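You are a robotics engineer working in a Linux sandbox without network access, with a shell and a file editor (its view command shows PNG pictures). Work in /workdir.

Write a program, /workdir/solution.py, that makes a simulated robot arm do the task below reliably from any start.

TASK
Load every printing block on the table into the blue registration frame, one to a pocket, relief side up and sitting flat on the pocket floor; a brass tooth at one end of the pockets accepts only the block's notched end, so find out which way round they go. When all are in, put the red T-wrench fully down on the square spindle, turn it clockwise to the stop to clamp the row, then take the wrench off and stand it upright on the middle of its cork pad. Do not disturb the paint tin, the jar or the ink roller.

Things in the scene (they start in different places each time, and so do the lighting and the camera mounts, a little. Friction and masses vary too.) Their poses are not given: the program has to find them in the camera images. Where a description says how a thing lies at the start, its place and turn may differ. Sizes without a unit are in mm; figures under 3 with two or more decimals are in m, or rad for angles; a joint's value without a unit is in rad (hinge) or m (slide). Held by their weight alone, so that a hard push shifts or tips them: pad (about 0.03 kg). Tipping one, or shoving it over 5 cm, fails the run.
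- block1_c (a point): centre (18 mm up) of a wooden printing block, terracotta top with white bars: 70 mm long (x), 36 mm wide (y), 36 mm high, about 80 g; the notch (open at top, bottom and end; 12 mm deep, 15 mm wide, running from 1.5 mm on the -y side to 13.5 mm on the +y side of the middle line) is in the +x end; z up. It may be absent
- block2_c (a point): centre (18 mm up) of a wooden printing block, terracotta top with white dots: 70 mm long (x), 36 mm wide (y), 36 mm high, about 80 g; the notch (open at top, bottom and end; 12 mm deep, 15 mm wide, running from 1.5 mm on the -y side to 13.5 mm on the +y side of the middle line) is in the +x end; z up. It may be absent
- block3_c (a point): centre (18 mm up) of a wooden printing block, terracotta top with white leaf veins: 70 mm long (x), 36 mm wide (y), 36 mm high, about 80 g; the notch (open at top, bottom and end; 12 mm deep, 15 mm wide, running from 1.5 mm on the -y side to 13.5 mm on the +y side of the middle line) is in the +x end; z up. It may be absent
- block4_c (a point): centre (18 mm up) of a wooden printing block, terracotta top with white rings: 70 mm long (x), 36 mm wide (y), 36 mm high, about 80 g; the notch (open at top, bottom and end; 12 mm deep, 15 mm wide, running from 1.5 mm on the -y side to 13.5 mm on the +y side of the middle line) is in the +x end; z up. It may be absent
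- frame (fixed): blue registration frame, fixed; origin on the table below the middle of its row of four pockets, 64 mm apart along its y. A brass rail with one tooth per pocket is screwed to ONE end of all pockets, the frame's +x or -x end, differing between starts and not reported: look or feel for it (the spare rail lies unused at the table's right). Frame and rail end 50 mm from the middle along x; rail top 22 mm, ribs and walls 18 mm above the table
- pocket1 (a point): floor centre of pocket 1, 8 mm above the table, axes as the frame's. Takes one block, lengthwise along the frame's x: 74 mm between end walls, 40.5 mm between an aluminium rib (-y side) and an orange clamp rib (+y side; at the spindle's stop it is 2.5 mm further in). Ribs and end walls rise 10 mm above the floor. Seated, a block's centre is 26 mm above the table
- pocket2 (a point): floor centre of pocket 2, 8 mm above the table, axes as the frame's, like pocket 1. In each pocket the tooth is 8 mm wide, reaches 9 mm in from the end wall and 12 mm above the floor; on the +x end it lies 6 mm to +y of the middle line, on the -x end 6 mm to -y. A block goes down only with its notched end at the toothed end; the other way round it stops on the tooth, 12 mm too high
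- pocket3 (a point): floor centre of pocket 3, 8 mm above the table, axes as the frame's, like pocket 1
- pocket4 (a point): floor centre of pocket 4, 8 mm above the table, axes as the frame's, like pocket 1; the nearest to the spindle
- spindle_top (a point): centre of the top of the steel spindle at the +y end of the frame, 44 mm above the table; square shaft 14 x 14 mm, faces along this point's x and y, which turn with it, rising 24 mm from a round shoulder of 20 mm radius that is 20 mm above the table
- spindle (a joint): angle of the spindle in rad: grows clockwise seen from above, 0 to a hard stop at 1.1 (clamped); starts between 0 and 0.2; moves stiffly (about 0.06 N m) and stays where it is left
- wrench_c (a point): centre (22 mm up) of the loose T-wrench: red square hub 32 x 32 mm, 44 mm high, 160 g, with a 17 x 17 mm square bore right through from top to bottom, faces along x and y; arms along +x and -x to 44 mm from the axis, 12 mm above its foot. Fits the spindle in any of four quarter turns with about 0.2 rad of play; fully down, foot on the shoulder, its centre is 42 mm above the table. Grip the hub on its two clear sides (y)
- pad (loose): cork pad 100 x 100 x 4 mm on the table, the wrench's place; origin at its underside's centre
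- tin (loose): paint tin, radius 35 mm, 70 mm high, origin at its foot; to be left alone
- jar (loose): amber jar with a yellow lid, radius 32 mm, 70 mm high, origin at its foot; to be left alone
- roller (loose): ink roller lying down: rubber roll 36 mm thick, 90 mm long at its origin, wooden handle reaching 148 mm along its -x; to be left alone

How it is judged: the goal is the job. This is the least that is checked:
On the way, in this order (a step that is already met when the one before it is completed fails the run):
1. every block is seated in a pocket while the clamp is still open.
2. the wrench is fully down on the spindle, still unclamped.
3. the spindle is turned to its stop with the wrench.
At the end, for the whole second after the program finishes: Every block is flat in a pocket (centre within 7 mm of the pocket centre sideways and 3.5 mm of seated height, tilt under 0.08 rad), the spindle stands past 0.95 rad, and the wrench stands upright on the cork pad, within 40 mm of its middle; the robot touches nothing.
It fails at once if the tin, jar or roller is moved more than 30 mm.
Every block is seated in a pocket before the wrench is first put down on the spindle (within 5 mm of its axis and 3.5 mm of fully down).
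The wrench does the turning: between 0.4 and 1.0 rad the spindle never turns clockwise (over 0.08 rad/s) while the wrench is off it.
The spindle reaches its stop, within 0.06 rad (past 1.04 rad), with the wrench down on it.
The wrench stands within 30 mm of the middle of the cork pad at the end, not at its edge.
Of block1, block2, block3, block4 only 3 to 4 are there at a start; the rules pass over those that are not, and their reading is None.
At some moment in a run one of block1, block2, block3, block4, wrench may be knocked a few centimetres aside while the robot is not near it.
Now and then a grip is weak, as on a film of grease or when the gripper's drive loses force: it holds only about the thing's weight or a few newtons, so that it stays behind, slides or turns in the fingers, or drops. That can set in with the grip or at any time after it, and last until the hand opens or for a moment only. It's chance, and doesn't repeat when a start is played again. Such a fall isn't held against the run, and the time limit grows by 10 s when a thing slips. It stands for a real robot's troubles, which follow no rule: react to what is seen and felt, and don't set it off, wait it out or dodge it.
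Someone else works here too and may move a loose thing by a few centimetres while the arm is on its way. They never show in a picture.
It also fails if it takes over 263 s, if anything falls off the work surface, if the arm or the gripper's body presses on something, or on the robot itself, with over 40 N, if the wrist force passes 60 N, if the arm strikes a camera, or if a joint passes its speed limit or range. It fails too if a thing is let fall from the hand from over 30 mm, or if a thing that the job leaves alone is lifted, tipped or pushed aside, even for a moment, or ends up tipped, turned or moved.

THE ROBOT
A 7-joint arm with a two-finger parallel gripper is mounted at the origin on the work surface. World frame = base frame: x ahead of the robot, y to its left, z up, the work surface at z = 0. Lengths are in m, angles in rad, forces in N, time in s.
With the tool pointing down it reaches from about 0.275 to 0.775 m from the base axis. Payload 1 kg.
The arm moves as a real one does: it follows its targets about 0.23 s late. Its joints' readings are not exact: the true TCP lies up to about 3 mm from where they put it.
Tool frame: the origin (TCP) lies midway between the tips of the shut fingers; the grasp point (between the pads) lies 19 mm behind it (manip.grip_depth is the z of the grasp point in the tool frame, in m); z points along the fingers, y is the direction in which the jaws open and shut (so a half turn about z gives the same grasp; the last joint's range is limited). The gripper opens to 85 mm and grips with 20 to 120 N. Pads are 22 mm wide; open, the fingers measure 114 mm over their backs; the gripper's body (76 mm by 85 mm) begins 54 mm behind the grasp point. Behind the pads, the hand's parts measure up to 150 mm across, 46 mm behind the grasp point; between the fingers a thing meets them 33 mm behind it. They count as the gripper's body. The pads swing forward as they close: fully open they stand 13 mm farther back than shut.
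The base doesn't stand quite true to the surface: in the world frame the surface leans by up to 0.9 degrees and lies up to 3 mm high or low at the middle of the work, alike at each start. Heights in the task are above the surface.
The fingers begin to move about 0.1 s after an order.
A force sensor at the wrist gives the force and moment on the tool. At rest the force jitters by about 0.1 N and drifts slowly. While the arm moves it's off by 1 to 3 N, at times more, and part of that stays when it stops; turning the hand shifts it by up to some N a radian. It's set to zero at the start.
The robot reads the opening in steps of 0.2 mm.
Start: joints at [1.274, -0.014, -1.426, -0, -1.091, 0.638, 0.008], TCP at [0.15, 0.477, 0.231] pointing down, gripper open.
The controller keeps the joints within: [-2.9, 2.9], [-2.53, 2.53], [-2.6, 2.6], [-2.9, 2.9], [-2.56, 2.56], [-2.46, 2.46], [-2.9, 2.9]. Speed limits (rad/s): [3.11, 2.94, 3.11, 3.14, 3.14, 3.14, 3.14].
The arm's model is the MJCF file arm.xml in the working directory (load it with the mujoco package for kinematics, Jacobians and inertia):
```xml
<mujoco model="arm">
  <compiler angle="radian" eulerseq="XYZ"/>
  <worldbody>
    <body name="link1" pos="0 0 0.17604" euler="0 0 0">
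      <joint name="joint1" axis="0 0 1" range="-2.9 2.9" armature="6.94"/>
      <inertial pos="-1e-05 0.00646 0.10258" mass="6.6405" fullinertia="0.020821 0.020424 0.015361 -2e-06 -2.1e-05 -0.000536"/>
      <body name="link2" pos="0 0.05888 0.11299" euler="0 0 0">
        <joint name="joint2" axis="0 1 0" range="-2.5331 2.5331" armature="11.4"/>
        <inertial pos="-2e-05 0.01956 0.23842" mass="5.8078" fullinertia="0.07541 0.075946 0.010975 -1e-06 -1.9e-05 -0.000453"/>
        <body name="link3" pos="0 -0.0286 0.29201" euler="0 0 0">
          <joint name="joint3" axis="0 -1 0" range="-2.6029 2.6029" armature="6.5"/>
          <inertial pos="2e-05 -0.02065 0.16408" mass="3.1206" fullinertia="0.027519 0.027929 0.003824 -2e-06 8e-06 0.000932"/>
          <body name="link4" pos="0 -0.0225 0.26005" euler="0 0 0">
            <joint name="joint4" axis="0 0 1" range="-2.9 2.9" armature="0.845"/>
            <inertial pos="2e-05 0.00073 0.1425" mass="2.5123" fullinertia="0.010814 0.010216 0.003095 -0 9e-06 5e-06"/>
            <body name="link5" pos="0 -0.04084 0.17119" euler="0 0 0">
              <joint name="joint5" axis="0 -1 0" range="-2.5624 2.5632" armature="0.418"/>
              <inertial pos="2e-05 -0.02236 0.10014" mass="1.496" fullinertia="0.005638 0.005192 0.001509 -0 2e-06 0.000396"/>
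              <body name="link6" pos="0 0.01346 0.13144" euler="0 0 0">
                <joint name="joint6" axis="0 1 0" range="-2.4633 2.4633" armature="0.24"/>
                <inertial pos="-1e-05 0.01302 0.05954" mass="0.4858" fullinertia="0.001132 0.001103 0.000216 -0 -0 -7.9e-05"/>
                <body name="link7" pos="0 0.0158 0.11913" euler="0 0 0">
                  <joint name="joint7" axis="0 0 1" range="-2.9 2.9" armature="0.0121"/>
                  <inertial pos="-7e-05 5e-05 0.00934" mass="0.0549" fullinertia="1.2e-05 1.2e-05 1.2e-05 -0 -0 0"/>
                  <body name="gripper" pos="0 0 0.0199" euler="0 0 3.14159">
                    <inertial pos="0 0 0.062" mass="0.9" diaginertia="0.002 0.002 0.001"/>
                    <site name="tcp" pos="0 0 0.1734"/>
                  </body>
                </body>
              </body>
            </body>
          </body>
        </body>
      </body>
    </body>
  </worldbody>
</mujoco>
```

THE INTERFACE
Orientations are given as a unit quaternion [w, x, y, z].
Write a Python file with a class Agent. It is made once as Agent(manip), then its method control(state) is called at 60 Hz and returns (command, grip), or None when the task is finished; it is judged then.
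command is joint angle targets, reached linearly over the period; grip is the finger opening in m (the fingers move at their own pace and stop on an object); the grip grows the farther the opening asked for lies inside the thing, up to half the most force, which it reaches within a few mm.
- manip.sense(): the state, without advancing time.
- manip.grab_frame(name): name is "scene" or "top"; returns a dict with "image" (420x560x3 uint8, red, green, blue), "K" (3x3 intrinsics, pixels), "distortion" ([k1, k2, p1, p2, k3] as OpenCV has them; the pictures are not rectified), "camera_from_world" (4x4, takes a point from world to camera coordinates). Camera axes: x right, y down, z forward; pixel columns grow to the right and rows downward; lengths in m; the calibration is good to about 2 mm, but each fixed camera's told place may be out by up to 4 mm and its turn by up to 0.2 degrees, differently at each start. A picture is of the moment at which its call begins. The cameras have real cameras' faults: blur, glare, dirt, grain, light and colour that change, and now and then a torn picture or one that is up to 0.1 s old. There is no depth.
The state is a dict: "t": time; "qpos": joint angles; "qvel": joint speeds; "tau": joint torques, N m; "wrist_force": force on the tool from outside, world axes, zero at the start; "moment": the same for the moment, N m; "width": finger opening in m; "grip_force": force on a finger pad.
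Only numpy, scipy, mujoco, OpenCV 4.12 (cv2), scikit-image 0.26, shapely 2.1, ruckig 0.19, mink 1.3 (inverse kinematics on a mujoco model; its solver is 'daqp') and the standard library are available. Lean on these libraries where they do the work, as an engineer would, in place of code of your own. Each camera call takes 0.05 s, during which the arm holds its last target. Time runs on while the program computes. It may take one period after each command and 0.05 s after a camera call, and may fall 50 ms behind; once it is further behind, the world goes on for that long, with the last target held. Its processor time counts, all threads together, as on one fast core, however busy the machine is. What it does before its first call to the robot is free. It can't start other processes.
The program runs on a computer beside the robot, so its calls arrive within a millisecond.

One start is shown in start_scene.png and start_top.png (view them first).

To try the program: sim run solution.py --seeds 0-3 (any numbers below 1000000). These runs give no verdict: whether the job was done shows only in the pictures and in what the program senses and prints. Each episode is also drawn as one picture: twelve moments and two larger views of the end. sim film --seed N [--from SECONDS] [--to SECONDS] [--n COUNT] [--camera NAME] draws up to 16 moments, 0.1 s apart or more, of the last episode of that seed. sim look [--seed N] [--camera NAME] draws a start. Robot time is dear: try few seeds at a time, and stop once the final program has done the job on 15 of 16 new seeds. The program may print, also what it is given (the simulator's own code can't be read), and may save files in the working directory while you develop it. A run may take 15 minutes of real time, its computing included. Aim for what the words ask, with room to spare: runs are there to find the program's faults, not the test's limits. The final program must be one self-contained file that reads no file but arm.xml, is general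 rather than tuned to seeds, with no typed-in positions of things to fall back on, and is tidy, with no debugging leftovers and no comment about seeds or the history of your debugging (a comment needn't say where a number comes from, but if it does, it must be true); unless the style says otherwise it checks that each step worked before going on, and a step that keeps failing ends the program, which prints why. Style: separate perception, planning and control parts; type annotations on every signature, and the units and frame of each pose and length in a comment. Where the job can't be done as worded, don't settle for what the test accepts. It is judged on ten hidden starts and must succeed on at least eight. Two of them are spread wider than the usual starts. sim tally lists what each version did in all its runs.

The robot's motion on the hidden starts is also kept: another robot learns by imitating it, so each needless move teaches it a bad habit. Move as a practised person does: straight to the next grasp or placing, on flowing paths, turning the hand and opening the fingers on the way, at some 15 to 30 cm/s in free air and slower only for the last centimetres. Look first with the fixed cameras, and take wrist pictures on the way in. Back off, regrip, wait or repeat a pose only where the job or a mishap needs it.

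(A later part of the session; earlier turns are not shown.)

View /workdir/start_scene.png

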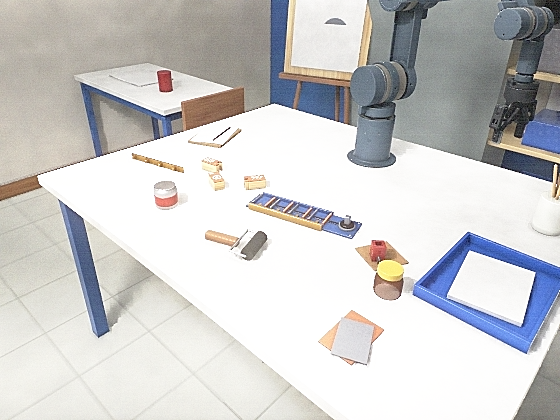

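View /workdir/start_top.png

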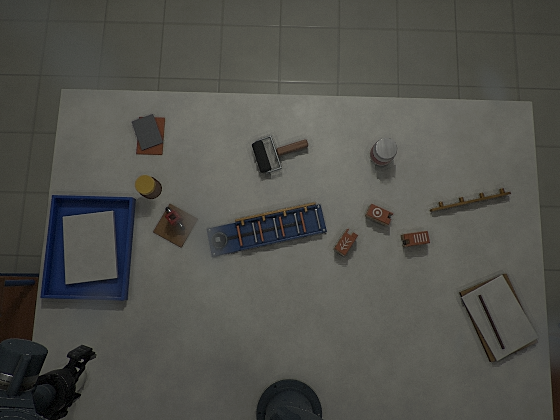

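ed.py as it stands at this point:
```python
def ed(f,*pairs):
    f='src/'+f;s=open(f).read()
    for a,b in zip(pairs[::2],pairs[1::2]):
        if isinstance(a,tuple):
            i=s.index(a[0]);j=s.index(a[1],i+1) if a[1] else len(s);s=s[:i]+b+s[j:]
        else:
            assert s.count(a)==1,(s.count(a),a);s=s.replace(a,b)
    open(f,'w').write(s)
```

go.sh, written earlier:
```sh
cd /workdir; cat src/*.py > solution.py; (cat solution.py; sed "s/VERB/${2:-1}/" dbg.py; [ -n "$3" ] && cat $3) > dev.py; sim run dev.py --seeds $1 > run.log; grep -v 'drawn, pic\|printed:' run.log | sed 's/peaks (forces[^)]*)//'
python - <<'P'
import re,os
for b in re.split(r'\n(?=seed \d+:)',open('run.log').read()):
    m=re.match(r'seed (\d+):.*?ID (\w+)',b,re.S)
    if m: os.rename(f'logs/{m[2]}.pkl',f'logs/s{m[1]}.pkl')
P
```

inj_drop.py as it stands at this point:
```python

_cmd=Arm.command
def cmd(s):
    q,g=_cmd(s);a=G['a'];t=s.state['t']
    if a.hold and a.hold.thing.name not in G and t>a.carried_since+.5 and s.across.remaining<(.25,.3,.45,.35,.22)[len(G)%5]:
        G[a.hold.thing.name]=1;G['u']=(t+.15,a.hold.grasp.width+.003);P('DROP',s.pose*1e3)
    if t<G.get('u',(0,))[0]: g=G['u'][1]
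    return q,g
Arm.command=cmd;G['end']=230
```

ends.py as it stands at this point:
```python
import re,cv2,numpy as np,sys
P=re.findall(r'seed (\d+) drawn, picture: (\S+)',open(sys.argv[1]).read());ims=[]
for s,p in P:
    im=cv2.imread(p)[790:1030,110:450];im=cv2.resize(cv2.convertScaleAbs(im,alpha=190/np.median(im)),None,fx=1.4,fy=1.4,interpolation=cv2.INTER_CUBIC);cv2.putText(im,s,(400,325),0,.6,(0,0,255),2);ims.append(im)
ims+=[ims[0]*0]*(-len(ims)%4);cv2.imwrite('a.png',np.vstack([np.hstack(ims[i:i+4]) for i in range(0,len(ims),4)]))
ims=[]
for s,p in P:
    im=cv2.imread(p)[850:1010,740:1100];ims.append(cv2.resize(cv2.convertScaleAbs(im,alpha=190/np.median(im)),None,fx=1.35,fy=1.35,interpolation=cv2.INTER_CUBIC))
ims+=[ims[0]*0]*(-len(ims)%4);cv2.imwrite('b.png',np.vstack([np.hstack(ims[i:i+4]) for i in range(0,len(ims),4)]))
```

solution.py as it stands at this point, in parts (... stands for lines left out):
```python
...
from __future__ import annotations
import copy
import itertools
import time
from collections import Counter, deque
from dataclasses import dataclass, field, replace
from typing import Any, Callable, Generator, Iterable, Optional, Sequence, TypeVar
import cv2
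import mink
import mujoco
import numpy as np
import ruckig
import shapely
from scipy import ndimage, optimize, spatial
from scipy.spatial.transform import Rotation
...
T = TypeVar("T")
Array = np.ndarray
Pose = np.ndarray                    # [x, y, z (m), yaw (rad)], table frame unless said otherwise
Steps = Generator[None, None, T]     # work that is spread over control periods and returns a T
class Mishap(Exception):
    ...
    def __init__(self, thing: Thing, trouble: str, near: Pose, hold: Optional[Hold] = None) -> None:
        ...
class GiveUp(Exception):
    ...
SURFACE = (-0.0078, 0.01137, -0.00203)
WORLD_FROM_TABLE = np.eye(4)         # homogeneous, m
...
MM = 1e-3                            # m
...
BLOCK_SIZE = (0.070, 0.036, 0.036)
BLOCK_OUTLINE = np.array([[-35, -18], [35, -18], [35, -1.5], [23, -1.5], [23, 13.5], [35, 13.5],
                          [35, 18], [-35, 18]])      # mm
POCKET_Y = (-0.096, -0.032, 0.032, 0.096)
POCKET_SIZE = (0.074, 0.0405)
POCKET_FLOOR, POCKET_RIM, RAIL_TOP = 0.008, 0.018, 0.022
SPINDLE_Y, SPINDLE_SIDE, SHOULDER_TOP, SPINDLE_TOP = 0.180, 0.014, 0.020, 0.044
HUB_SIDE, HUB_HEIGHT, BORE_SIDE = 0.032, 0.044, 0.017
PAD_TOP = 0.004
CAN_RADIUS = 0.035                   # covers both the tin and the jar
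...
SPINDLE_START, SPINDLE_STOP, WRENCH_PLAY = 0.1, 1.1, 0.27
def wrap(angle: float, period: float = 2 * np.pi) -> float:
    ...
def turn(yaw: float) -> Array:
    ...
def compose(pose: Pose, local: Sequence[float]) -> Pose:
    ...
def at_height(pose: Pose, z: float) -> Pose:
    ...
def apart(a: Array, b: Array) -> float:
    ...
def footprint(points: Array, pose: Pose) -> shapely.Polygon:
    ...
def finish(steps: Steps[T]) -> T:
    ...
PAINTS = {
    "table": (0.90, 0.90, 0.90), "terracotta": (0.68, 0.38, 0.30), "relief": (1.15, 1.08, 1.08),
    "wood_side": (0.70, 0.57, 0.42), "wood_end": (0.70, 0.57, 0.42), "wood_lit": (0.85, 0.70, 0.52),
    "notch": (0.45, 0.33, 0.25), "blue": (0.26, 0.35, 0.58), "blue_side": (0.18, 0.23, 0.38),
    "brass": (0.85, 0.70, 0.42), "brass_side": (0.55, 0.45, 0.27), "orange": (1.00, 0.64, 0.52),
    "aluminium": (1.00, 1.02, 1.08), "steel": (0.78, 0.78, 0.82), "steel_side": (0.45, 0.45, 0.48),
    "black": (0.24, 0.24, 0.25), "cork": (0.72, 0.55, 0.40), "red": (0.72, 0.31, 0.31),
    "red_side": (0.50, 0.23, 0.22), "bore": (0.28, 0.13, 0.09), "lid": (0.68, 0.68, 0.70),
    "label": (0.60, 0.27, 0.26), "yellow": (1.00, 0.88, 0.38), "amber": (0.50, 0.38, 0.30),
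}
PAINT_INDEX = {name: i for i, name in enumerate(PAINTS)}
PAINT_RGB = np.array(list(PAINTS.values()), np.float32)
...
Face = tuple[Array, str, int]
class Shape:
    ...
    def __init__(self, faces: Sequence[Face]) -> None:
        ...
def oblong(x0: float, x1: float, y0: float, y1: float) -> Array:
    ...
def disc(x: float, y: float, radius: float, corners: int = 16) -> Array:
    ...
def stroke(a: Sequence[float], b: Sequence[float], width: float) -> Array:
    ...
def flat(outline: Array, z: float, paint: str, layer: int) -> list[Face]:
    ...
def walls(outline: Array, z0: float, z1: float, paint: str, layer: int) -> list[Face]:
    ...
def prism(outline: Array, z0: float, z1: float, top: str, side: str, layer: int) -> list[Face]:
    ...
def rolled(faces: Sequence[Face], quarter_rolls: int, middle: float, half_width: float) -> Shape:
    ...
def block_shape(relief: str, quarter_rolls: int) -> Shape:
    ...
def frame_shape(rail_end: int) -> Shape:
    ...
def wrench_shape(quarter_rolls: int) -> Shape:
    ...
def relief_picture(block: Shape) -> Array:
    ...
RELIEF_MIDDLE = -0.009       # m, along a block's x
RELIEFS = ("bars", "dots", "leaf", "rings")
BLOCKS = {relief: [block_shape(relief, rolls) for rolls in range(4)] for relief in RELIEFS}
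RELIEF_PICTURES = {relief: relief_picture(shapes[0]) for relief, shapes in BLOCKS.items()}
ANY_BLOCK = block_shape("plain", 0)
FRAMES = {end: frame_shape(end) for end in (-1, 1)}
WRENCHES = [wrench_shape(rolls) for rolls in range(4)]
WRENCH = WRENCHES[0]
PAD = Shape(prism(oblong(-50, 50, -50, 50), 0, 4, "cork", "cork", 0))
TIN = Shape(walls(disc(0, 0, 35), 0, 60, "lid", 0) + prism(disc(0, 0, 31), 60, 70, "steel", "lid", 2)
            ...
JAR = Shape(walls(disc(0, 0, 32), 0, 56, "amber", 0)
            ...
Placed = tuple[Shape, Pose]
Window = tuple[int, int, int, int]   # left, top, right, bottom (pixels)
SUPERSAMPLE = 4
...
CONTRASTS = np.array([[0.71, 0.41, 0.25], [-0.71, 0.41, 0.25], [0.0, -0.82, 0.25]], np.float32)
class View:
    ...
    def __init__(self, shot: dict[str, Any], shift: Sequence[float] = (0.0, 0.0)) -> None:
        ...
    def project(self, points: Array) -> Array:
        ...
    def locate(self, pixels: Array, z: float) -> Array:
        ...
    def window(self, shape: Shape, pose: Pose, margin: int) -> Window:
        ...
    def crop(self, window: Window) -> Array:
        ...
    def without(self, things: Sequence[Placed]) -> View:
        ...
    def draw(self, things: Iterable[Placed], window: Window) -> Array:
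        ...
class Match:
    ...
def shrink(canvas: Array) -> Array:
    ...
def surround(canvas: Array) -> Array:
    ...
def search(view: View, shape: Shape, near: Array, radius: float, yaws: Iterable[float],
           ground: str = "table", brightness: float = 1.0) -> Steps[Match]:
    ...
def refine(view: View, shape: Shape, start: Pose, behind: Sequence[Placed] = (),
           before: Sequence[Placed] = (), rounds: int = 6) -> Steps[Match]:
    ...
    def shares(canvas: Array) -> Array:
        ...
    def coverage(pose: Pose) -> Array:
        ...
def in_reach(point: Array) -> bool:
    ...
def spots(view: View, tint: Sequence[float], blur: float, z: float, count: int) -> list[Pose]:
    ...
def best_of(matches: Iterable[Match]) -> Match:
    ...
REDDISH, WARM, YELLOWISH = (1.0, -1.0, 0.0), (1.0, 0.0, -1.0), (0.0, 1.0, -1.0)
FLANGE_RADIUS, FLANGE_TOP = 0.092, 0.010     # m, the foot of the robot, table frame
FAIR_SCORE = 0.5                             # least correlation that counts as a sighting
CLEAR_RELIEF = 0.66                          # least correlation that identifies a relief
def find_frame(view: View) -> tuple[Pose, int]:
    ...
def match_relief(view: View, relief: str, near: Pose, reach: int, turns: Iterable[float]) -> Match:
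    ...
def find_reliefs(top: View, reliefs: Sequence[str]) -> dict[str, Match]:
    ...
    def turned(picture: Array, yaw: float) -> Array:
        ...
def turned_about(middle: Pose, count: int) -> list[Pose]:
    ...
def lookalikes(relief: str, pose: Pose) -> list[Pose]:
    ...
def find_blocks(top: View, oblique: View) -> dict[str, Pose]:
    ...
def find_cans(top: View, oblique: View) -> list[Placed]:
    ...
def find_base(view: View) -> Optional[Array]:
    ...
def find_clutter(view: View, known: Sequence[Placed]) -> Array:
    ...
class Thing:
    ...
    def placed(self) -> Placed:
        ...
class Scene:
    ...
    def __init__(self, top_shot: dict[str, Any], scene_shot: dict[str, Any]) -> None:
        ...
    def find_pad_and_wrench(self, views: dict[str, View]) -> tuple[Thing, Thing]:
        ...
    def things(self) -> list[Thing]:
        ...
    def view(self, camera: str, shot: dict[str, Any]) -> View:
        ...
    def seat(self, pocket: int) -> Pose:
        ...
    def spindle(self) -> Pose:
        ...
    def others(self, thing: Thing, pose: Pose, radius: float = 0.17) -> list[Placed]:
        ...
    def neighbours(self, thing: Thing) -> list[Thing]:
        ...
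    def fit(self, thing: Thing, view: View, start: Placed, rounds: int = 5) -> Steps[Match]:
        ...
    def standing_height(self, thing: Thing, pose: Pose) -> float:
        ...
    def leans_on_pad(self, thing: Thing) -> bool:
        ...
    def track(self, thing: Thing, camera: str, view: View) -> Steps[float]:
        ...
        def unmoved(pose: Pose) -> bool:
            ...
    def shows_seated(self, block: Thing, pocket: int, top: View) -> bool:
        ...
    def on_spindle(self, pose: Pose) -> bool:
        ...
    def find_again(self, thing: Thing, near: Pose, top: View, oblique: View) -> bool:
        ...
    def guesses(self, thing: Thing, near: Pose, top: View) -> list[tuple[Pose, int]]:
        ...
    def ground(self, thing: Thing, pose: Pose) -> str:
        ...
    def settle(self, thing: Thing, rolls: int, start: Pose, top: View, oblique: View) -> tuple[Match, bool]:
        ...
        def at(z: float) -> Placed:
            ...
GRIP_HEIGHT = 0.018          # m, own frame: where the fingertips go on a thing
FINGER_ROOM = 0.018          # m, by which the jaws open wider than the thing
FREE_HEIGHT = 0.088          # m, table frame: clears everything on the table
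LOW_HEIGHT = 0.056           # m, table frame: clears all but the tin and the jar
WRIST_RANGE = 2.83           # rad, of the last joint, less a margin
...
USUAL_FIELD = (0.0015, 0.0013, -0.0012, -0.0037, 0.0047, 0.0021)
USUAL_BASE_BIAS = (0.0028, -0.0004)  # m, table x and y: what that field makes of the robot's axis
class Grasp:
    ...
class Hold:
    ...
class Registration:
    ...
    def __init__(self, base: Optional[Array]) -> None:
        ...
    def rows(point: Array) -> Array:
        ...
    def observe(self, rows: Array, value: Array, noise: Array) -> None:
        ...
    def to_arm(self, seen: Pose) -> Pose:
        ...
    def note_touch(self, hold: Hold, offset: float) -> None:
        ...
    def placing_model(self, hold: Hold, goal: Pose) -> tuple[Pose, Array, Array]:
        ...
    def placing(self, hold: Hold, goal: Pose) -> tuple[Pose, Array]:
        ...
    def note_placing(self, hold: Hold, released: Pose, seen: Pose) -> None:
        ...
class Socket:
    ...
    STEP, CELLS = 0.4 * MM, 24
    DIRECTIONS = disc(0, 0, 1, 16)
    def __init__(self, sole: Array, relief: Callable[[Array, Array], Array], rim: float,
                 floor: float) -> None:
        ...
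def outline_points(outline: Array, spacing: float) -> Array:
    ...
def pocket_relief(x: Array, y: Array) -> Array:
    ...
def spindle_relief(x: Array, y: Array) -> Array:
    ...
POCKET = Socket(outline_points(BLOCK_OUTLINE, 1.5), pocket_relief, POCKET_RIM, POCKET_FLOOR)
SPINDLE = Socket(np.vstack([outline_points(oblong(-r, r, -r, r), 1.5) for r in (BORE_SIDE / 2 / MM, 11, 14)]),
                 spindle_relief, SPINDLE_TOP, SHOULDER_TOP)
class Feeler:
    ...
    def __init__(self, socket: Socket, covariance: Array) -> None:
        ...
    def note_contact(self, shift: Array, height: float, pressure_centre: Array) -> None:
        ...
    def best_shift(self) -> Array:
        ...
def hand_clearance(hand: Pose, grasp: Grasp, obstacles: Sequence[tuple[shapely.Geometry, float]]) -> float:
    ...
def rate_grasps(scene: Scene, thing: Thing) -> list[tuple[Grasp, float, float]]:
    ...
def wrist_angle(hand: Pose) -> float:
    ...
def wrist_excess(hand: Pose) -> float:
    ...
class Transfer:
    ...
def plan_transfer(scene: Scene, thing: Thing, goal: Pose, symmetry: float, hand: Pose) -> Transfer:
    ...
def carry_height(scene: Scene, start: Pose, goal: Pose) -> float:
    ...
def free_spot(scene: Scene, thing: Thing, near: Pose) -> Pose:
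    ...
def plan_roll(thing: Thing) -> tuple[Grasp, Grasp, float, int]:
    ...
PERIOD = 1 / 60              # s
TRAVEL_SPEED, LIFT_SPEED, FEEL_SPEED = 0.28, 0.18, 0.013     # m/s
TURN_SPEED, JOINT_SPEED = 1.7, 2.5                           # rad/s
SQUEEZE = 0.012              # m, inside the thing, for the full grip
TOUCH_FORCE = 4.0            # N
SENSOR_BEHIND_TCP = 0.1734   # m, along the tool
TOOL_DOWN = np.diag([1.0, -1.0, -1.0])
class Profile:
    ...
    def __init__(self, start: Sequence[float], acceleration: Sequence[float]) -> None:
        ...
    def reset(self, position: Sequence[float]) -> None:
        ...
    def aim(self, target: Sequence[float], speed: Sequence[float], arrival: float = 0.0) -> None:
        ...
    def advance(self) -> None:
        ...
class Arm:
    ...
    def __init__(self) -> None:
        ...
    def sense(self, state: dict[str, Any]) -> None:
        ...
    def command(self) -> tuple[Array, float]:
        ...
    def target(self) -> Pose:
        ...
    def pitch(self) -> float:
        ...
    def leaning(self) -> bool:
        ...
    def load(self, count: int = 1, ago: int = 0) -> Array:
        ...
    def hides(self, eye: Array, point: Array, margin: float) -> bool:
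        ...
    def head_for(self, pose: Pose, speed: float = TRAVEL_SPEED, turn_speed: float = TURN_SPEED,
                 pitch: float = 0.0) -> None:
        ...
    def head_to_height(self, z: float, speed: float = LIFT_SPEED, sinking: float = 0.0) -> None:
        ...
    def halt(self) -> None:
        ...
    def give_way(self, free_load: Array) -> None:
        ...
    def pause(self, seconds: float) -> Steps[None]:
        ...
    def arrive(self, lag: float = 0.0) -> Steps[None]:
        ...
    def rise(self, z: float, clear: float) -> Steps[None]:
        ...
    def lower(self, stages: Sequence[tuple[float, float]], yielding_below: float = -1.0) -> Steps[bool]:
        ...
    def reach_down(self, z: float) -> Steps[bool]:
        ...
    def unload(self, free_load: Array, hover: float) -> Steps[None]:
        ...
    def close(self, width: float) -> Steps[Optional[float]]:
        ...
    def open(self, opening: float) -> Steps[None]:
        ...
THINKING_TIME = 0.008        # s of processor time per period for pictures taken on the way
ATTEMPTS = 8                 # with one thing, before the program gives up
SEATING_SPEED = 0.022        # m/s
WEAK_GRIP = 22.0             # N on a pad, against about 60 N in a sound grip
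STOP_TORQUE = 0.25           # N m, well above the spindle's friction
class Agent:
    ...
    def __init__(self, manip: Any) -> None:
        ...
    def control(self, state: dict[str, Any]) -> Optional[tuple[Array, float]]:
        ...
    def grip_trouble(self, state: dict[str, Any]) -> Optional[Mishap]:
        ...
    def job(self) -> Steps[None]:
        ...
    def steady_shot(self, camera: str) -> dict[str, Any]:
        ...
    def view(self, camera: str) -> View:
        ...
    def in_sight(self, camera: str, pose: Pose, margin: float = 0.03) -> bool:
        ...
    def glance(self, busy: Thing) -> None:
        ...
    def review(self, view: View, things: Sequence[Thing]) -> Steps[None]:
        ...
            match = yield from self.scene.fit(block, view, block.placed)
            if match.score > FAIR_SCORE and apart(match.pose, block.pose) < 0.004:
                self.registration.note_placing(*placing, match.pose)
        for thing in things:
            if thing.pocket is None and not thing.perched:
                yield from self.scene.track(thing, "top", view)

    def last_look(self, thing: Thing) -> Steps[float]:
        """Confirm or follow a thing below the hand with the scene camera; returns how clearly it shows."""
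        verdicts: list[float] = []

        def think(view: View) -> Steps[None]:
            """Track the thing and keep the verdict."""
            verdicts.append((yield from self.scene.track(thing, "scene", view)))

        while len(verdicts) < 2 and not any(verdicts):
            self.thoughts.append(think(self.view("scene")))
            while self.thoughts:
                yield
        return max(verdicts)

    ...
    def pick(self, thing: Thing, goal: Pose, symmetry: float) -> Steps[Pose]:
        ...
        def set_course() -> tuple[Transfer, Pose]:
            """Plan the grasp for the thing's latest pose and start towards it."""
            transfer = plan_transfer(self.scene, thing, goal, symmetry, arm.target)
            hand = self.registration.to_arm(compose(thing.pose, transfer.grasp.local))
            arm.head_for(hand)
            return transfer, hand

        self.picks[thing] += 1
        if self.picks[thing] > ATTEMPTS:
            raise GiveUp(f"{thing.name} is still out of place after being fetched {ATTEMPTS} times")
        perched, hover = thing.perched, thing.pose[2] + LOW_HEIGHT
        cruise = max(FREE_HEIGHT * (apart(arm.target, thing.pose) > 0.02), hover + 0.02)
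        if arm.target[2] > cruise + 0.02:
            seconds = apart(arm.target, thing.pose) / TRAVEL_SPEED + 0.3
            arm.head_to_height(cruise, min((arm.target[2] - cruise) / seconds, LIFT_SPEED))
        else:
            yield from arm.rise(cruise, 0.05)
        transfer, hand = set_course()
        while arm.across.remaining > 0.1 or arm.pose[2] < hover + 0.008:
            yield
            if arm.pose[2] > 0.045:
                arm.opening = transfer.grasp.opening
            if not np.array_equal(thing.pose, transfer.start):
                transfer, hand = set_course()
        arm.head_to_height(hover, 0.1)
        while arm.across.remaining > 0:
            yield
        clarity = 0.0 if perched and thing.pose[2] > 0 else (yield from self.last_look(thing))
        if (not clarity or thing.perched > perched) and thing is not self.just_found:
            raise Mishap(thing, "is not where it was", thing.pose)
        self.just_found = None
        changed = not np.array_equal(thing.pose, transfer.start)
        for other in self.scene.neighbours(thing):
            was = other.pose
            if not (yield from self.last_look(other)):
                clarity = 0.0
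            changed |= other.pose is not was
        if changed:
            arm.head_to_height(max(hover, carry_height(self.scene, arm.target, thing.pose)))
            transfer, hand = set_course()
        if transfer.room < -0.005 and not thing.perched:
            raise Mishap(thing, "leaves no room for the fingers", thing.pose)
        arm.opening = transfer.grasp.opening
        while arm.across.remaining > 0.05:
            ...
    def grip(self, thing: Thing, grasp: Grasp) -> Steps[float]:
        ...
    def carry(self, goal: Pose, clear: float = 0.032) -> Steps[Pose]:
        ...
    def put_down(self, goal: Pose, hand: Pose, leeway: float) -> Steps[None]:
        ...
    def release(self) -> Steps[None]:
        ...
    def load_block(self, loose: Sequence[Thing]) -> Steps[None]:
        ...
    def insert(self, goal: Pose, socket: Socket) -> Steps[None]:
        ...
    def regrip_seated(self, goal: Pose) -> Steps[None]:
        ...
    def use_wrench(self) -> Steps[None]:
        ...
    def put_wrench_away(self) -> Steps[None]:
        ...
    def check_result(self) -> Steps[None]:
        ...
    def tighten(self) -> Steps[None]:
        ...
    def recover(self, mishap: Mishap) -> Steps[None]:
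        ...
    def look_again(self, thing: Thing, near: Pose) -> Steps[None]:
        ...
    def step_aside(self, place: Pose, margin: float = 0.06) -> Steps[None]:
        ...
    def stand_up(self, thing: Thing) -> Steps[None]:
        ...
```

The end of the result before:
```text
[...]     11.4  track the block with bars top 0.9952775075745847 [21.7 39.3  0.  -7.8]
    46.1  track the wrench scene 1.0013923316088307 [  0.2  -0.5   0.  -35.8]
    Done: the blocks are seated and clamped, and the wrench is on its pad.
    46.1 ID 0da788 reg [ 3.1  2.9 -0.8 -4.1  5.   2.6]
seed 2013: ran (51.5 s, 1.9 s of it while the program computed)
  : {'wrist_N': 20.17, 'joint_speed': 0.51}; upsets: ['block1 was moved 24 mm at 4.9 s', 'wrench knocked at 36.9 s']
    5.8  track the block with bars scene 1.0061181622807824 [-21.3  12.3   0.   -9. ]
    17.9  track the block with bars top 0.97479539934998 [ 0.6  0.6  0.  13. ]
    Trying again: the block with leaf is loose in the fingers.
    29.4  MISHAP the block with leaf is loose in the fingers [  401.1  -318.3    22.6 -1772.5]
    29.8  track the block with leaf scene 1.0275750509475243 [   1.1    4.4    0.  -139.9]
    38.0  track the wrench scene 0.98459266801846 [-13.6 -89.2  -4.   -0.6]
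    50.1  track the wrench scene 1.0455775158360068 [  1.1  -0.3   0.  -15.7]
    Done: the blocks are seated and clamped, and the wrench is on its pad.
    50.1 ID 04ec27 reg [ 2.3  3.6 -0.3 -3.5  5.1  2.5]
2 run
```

```bash
cd /workdir; export OMP_NUM_THREADS=1; python - <<'E'
from ed import ed
ed('g_job.py',('    def last_look','        while len(verdicts)'),'''    def last_look(self, thing: Thing, neighbours: Sequence[Thing] = ()) -> Steps[float]:
        """Confirm or follow a thing below the hand, and its neighbours, with the scene camera.

        Returns how clearly it shows (0 if not at all), halved for each neighbour that does not."""
        verdicts: list[float] = []

        def think(view: View) -> Steps[None]:
            """Track them all in one picture and keep the verdict."""
            sure = 1.0
            for other in neighbours:
                shows = self.in_sight("scene", other.pose, -0.02)
                if not (shows and (yield from self.scene.track(other, "scene", view))):
                    sure /= 2
            verdicts.append(sure * (yield from self.scene.track(thing, "scene", view)))

''','''        clarity = 0.0 if perched and thing.pose[2] > 0 else (yield from self.last_look(thing))
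''','''        neighbours = self.scene.neighbours(thing)
        planned = [transfer.start, *(other.pose for other in neighbours)]
        clarity = 0.0 if perched and thing.pose[2] > 0 else (yield from self.last_look(thing, neighbours))
''',('        changed = not np','            arm.head_to_height(max(hover'),'''        if not np.array_equal(planned, [other.pose for other in (thing, *neighbours)]):
''')
E
bash go.sh 9 0 <(sed 's/a.carried_since/a.hold.squeezed_at/' inj_drop.py) | grep -v "Trying\|track"; awk 'length>110' solution.py; sim run solution.py --seeds 3000-3015 > final.log; sed 's/peaks (forces[^)]*)//' final.log | grep -v 'printed:\|drawn'; sed -i 's/790:1030,110:450/780:1050,110:540/; s/fx=1.4,fy=1.4/fx=1.15,fy=1.15/; s/(400,325)/(400,300)/; s/850:1010,740:1100/840:1010,720:1100/;s/1.35/1.3/g' ends.py; python ends.py final.log
```

View /workdir/a.png

View /workdir/b.png

```text
seed 9: stopped at 156.29 s: the program stopped with an error, or used up its computing time (156.29 s, 11.22 s of it while the program computed)
  : {'wrist_N': 35.55, 'joint_speed': 0.79}; upsets: ['block1 was moved 22 mm at 4.3 s', 'wrench knocked at 37.9 s']
    Traceback (most recent call last):
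      File "/workdir/dev.py", line 1946, in control
        s.log[0]['obs']=OBS;pickle.dump((s.log,s.manip.shots),open(f'logs/{h}.pkl','wb'));P('ID',h,'reg',hasattr(s,'registration') and s.registration.mean*1e3)
                            ~~~~~~~~~~~^^^^^^^^^^^^^^^^^^^^^^^^^^^^^^^^^^^^^^^^^^^^^^^^^^
    OSError: [Errno 27] File too large
    8.8 DROP [  624.5   -75.3    79.8 -2131.4]
    8.9  MISHAP the block with bars is loose in the fingers [  638.2   -79.4    80.  -2357.9]
    9.1  MISHAP the block with bars slipped out of the fingers [  656.3   -84.7    80.2 -2645.8]
    11.5  FOUND the block with bars True [654.9 -78.6  18.  676.7] 0 True None
    23.3  FOUND the block with bars True [ 559.  -113.5    0.  1378.8] 0 False None
    37.4 DROP [ 618.   -49.6   79.4 -138.4]
    37.7  MISHAP the block with dots slipped out of the fingers [651.5 -31.3  77.9 180.6]
    40.1  FOUND the block with dots True [ 642.7    1.4   18.  6358.4] 3 True None
    53.6  FOUND the block with dots True [ 484.7  -73.2    0.  7716.2] 3 False None
    76.7  FOUND the block with dots True [ 485.1  -73.9    0.  1410.4] 0 False None
    90.1 DROP [ 631.8  -31.7   77.2 -192.4]
    90.5  MISHAP the block with rings slipped out of the fingers [639.1  28.1  77.8 173. ]
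    92.9  FOUND the block with rings True [ 645.5   31.6   14.  6118.2] 0 True None
    104.1  FOUND the block with rings True [ 534.4   -2.1    0.  6285.6] 0 False None
    116.6 DROP [ 537.8  251.8   91.8 1524.9]
    116.9  MISHAP the wrench slipped out of the fingers [ 591.7  194.5   92.1 1666.6]
    119.1  FOUND the wrench True [ 542.7  248.8    0.  3666.1] 1 False None
    140.8  FOUND the wrench True [ 487.5  -48.9    0.  1472.2] 0 False None
    Done: the blocks are seated and clamped, and the wrench is on its pad.
1 run
        """Go down briskly to height z (m, table frame); False, backing off at once, if something is struck."""
seed 3000: ran (44.57 s, 1.83 s of it while the program computed)
  : {'wrist_N': 24.98, 'joint_speed': 0.65}; upsets: ['block1 was moved 17 mm at 5.2 s']
    Trying again: the block with leaf is loose in the fingers.
    Done: the blocks are seated and clamped, and the wrench is on its pad.
seed 3001: ran (39.58 s, 1.86 s of it while the program computed)
  : {'wrist_N': 14.55, 'joint_speed': 0.41}
    Done: the blocks are seated and clamped, and the wrench is on its pad.
seed 3002: ran (49.39 s, 1.86 s of it while the program computed)
  : {'wrist_N': 16.74, 'joint_speed': 0.48}; upsets: ['block4 knocked at 9.3 s']
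    Done: the blocks are seated and clamped, and the wrench is on its pad.
seed 3003: ran (39.12 s, 1.88 s of it while the program computed)
  : {'wrist_N': 22.7, 'joint_speed': 0.65}
    Done: the blocks are seated and clamped, and the wrench is on its pad.
seed 3004: ran (55.01 s, 1.93 s of it while the program computed)
  : {'wrist_N': 18.26, 'joint_speed': 0.45}; upsets: ['block2 knocked at 46.6 s']
    Trying again: the block with dots is loose in the fingers.
    Done: the blocks are seated and clamped, and the wrench is on its pad.
seed 3005: ran (70.15 s, 3.27 s of it while the program computed)
  : {'wrist_N': 44.07, 'joint_speed': 0.66}; upsets: ['block1 was moved 35 mm at 6.5 s', 'wrench knocked at 20.6 s']
    Trying again: the block with dots is loose in the fingers.
    Trying again: the block with dots is loose in the fingers.
    Done: the blocks are seated and clamped, and the wrench is on its pad.
seed 3006: ran (66.33 s, 2.42 s of it while the program computed)
  : {'wrist_N': 28.22, 'joint_speed': 0.56}; upsets: ['block1 was moved 27 mm at 5.0 s', 'block1 knocked at 36.3 s']
    Trying again: the block with dots is loose in the fingers.
    Trying again: the block with dots is loose in the fingers.
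    Done: the blocks are seated and clamped, and the wrench is on its pad.
seed 3007: ran (48.86 s, 1.88 s of it while the program computed)
  : {'wrist_N': 22.42, 'joint_speed': 0.63}; upsets: ['block1 was moved 22 mm at 4.9 s']
    Done: the blocks are seated and clamped, and the wrench is on its pad.
seed 3008: ran (39.32 s, 1.77 s of it while the program computed)
  : {'wrist_N': 21.28, 'joint_speed': 0.61}; upsets: ['block1 was moved 26 mm at 4.4 s']
    Done: the blocks are seated and clamped, and the wrench is on its pad.
seed 3009: ran (39.17 s, 1.9 s of it while the program computed)
  : {'wrist_N': 28.62, 'joint_speed': 0.48}; upsets: ['block1 was moved 21 mm at 4.9 s']
    Done: the blocks are seated and clamped, and the wrench is on its pad.
seed 3010: ran (39.49 s, 1.76 s of it while the program computed)
  : {'wrist_N': 18.11, 'joint_speed': 0.52}; upsets: ['block1 was moved 18 mm at 4.9 s', 'wrench knocked at 16.3 s']
    Done: the blocks are seated and clamped, and the wrench is on its pad.
seed 3011: ran (52.47 s, 1.85 s of it while the program computed)
  : {'wrist_N': 17.97, 'joint_speed': 0.62}; upsets: ['block1 was moved 27 mm at 4.7 s']
    Trying again: the wrench is loose in the fingers.
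    Done: the blocks are seated and clamped, and the wrench is on its pad.
seed 3012: ran (38.62 s, 2.0 s of it while the program computed)
  : {'wrist_N': 25.66, 'joint_speed': 0.53}; upsets: ['block2 knocked at 25.1 s']
    Done: the blocks are seated and clamped, and the wrench is on its pad.
seed 3013: ran (41.28 s, 1.9 s of it while the program computed)
  : {'wrist_N': 19.85, 'joint_speed': 0.52}
    Done: the blocks are seated and clamped, and the wrench is on its pad.
seed 3014: ran (42.11 s, 2.01 s of it while the program computed)
  : {'wrist_N': 16.57, 'joint_speed': 0.5}; upsets: ['block1 was moved 22 mm at 5.4 s']
    Done: the blocks are seated and clamped, and the wrench is on its pad.
seed 3015: ran (49.06 s, 2.01 s of it while the program computed)
  : {'wrist_N': 21.18, 'joint_speed': 0.62}; upsets: ['block1 was moved 17 mm at 4.5 s', 'block1 knocked at 43.0 s']
    Done: the blocks are seated and clamped, and the wrench is on its pad.
16 run
```

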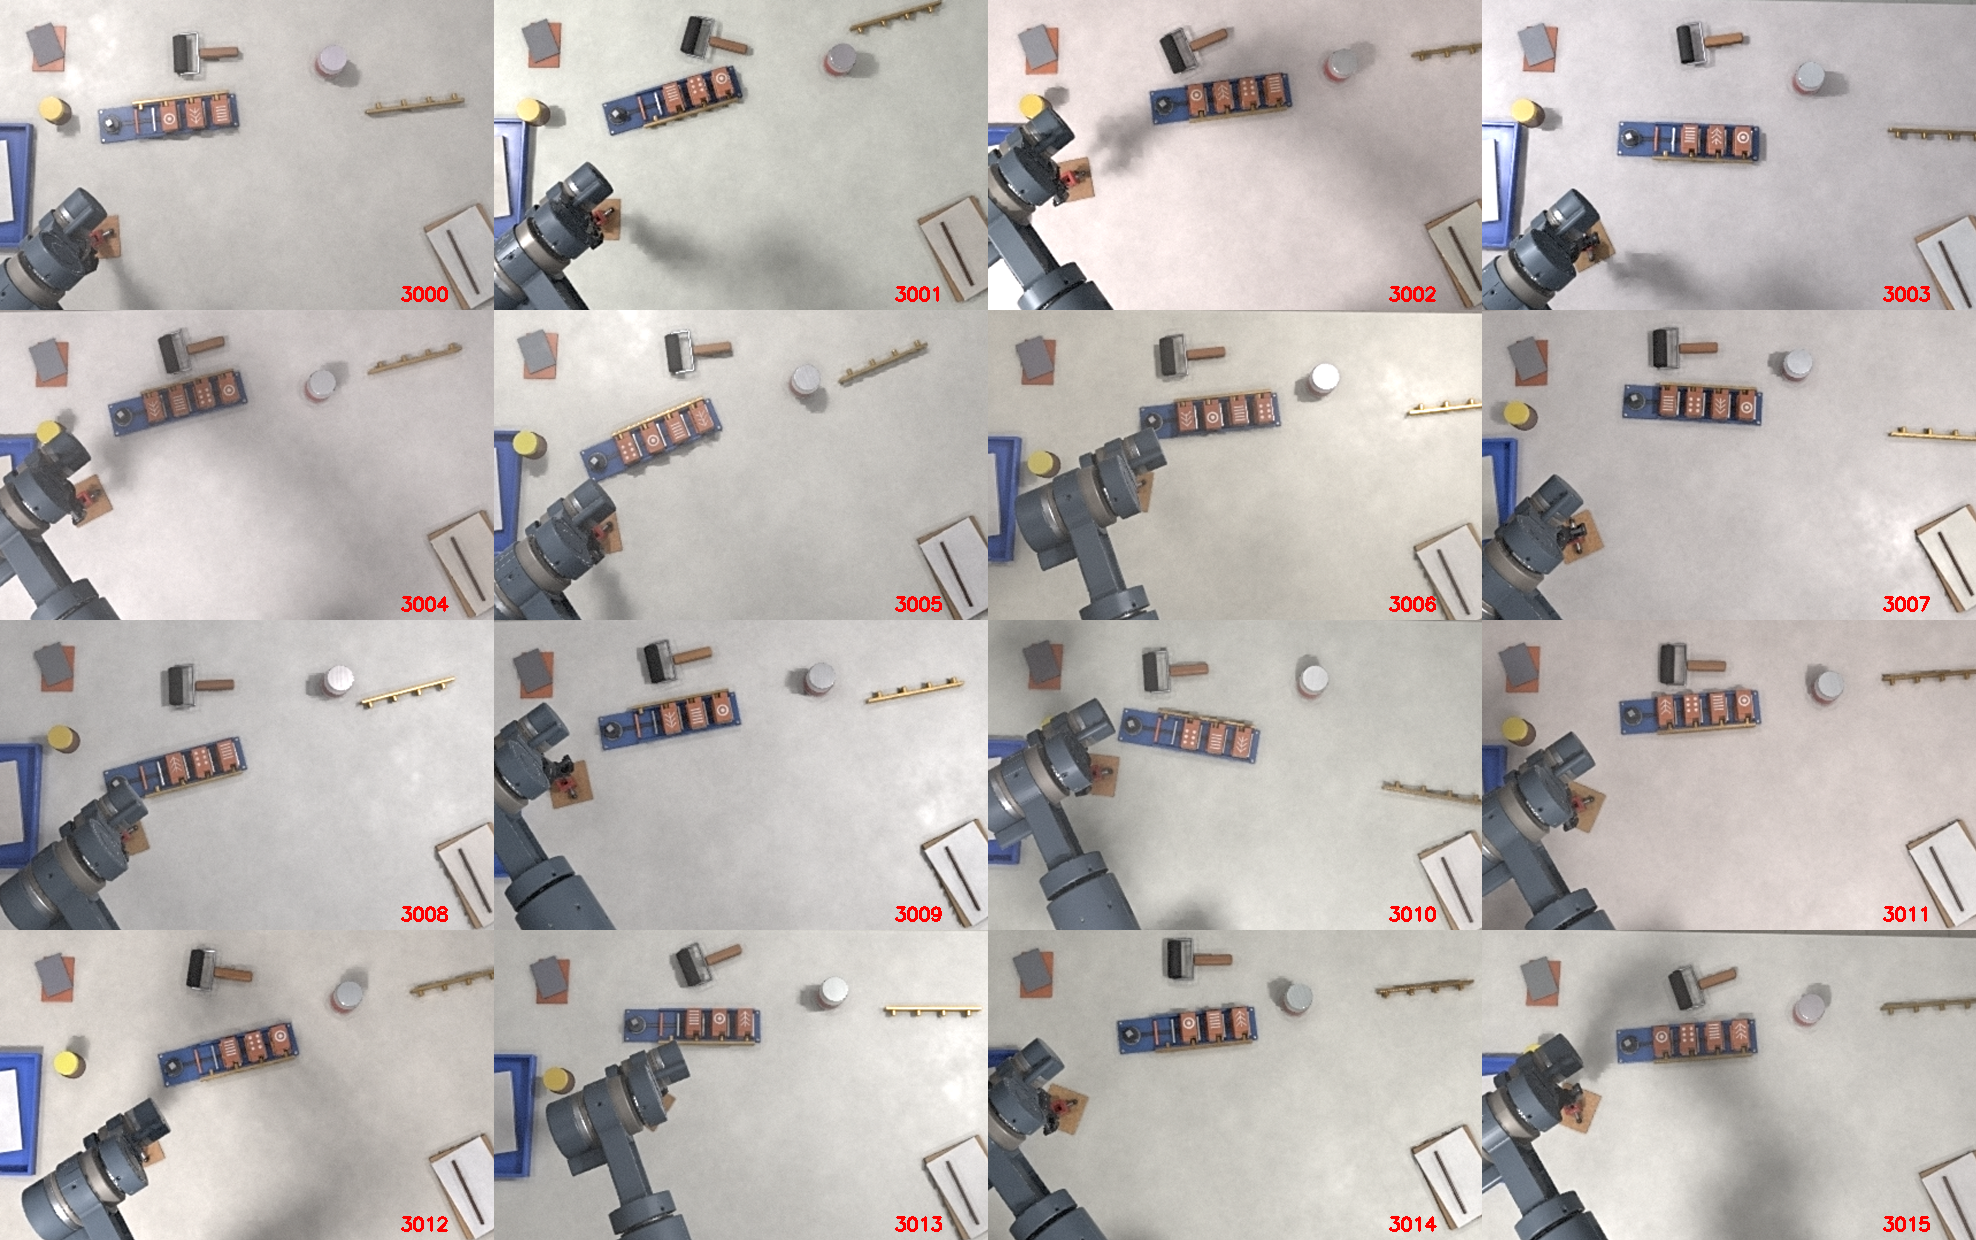

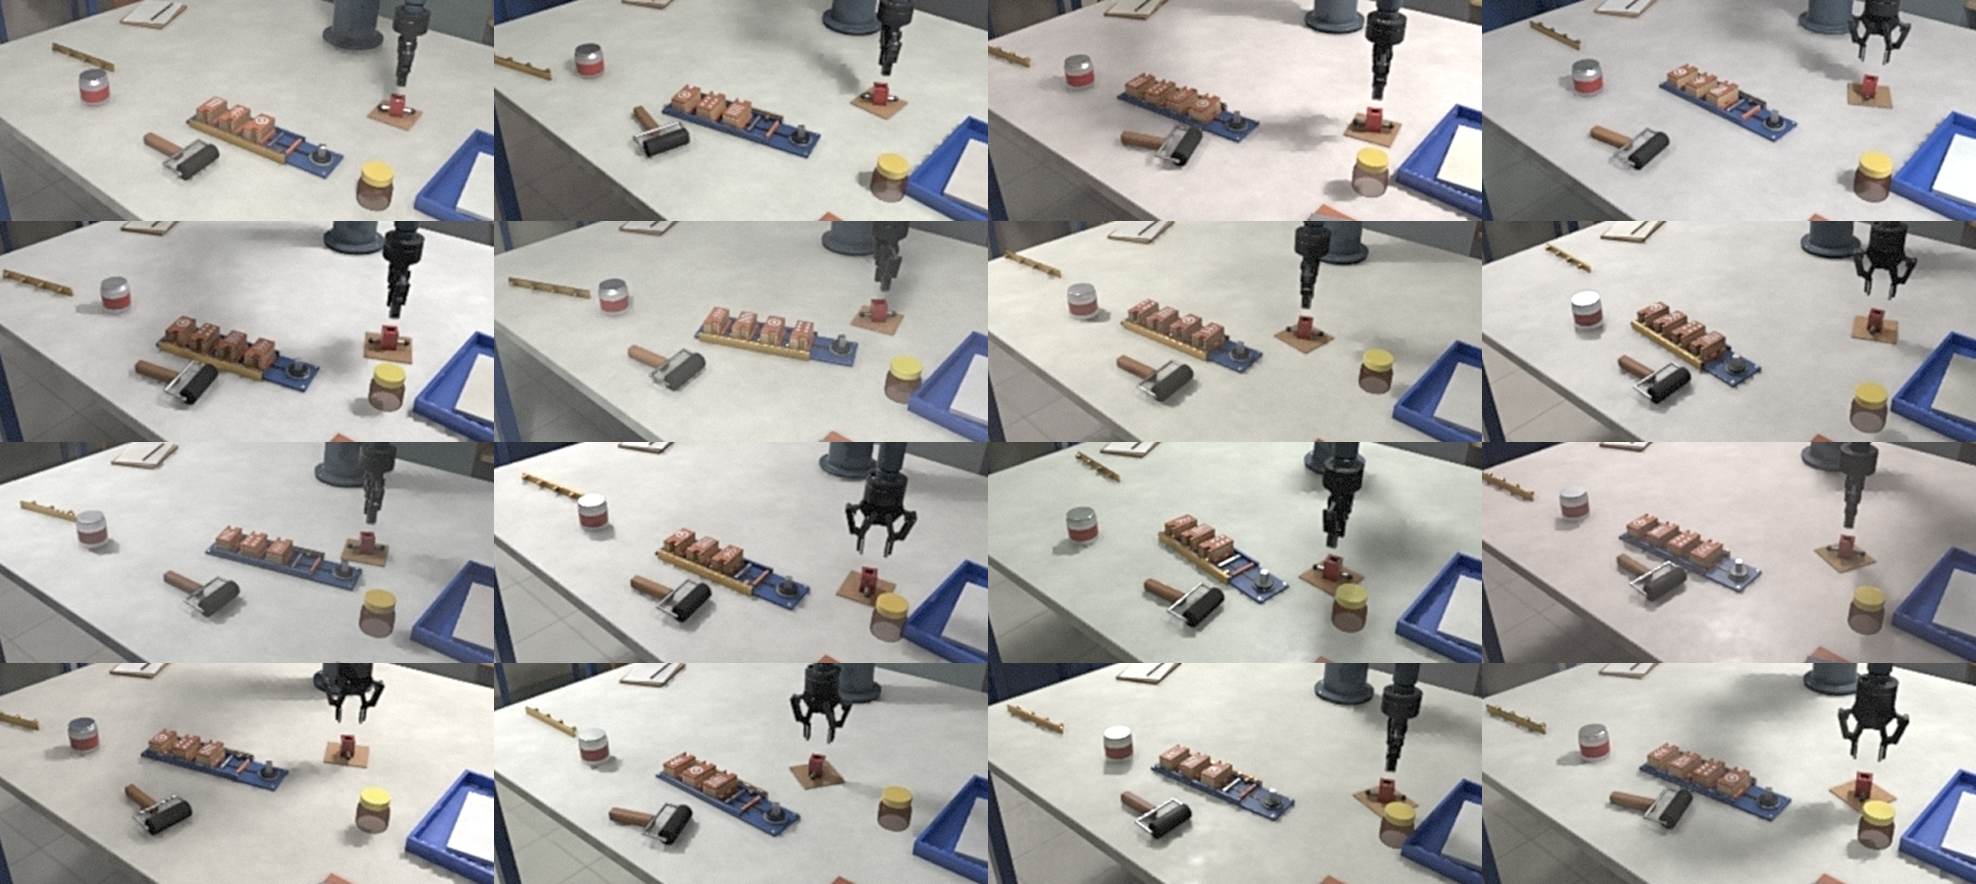

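```bash
cd /workdir && python -m py_compile solution.py && wc -l solution.py && grep -n -i -E "seed|debug|imwrite|open\(" solution.py; sim tally | tail -25
```

```text
1897 solution.py
1400:    def open(self, opening: float) -> Steps[None]:
1669:        yield from self.arm.open(min(hold.grasp.opening, hold.grasp.width + 0.010))
1823:            yield from arm.open(hold.grasp.opening)
1835:        yield from arm.open(hold.grasp.opening if hold else min(arm.state["width"] + FINGER_ROOM, 0.085))
versions 1-6: 47 runs
version 7, dev.py: 2 runs, on seeds 15-16; peak wrist force 39 N, highest fall 6 mm, largest shift of a thing to be left alone 0 mm
version 8, dev.py: 2 runs, on seeds 15-16; peak wrist force 68 N, highest fall 0 mm, largest shift of a thing to be left alone 0 mm
version 9, dev.py: 1 runs, on seeds 16; peak wrist force 22 N, highest fall 0 mm, largest shift of a thing to be left alone 0 mm
version 10, dev.py: 2 runs, on seeds 9,21; peak wrist force 27 N, highest fall 36 mm, largest shift of a thing to be left alone 0 mm
version 11, dev.py: 1 runs, on seeds 12; peak wrist force 23 N, highest fall 0 mm, largest shift of a thing to be left alone 0 mm
version 12, dev.py: 7 runs, on seeds 0,17-20,22-23; peak wrist force 24 N, highest fall 0 mm, largest shift of a thing to be left alone 0 mm
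version 13, dev.py: 12 runs, on seeds 18,22,100-109; peak wrist force 32 N, highest fall 12 mm, largest shift of a thing to be left alone 0 mm
version 14, solution.py: 16 runs, on seeds 2000-2015; peak wrist force 60 N, highest fall 0 mm, largest shift of a thing to be left alone 0 mm
version 15, cap.py: 48 runs, on seeds 2000-2047; peak wrist force 0 N, highest fall 0 mm, largest shift of a thing to be left alone 0 mm
version 16, dev.py: 2 runs, on seeds 2008,2013; peak wrist force 22 N, highest fall 5 mm, largest shift of a thing to be left alone 0 mm
version 17, dev.py: 1 runs, on seeds 9; peak wrist force 36 N, highest fall 32 mm, largest shift of a thing to be left alone 0 mm
version 18, solution.py as it stands: 16 runs, on seeds 3000-3015; peak wrist force 44 N, highest fall 5 mm, largest shift of a thing to be left alone 0 mm
```

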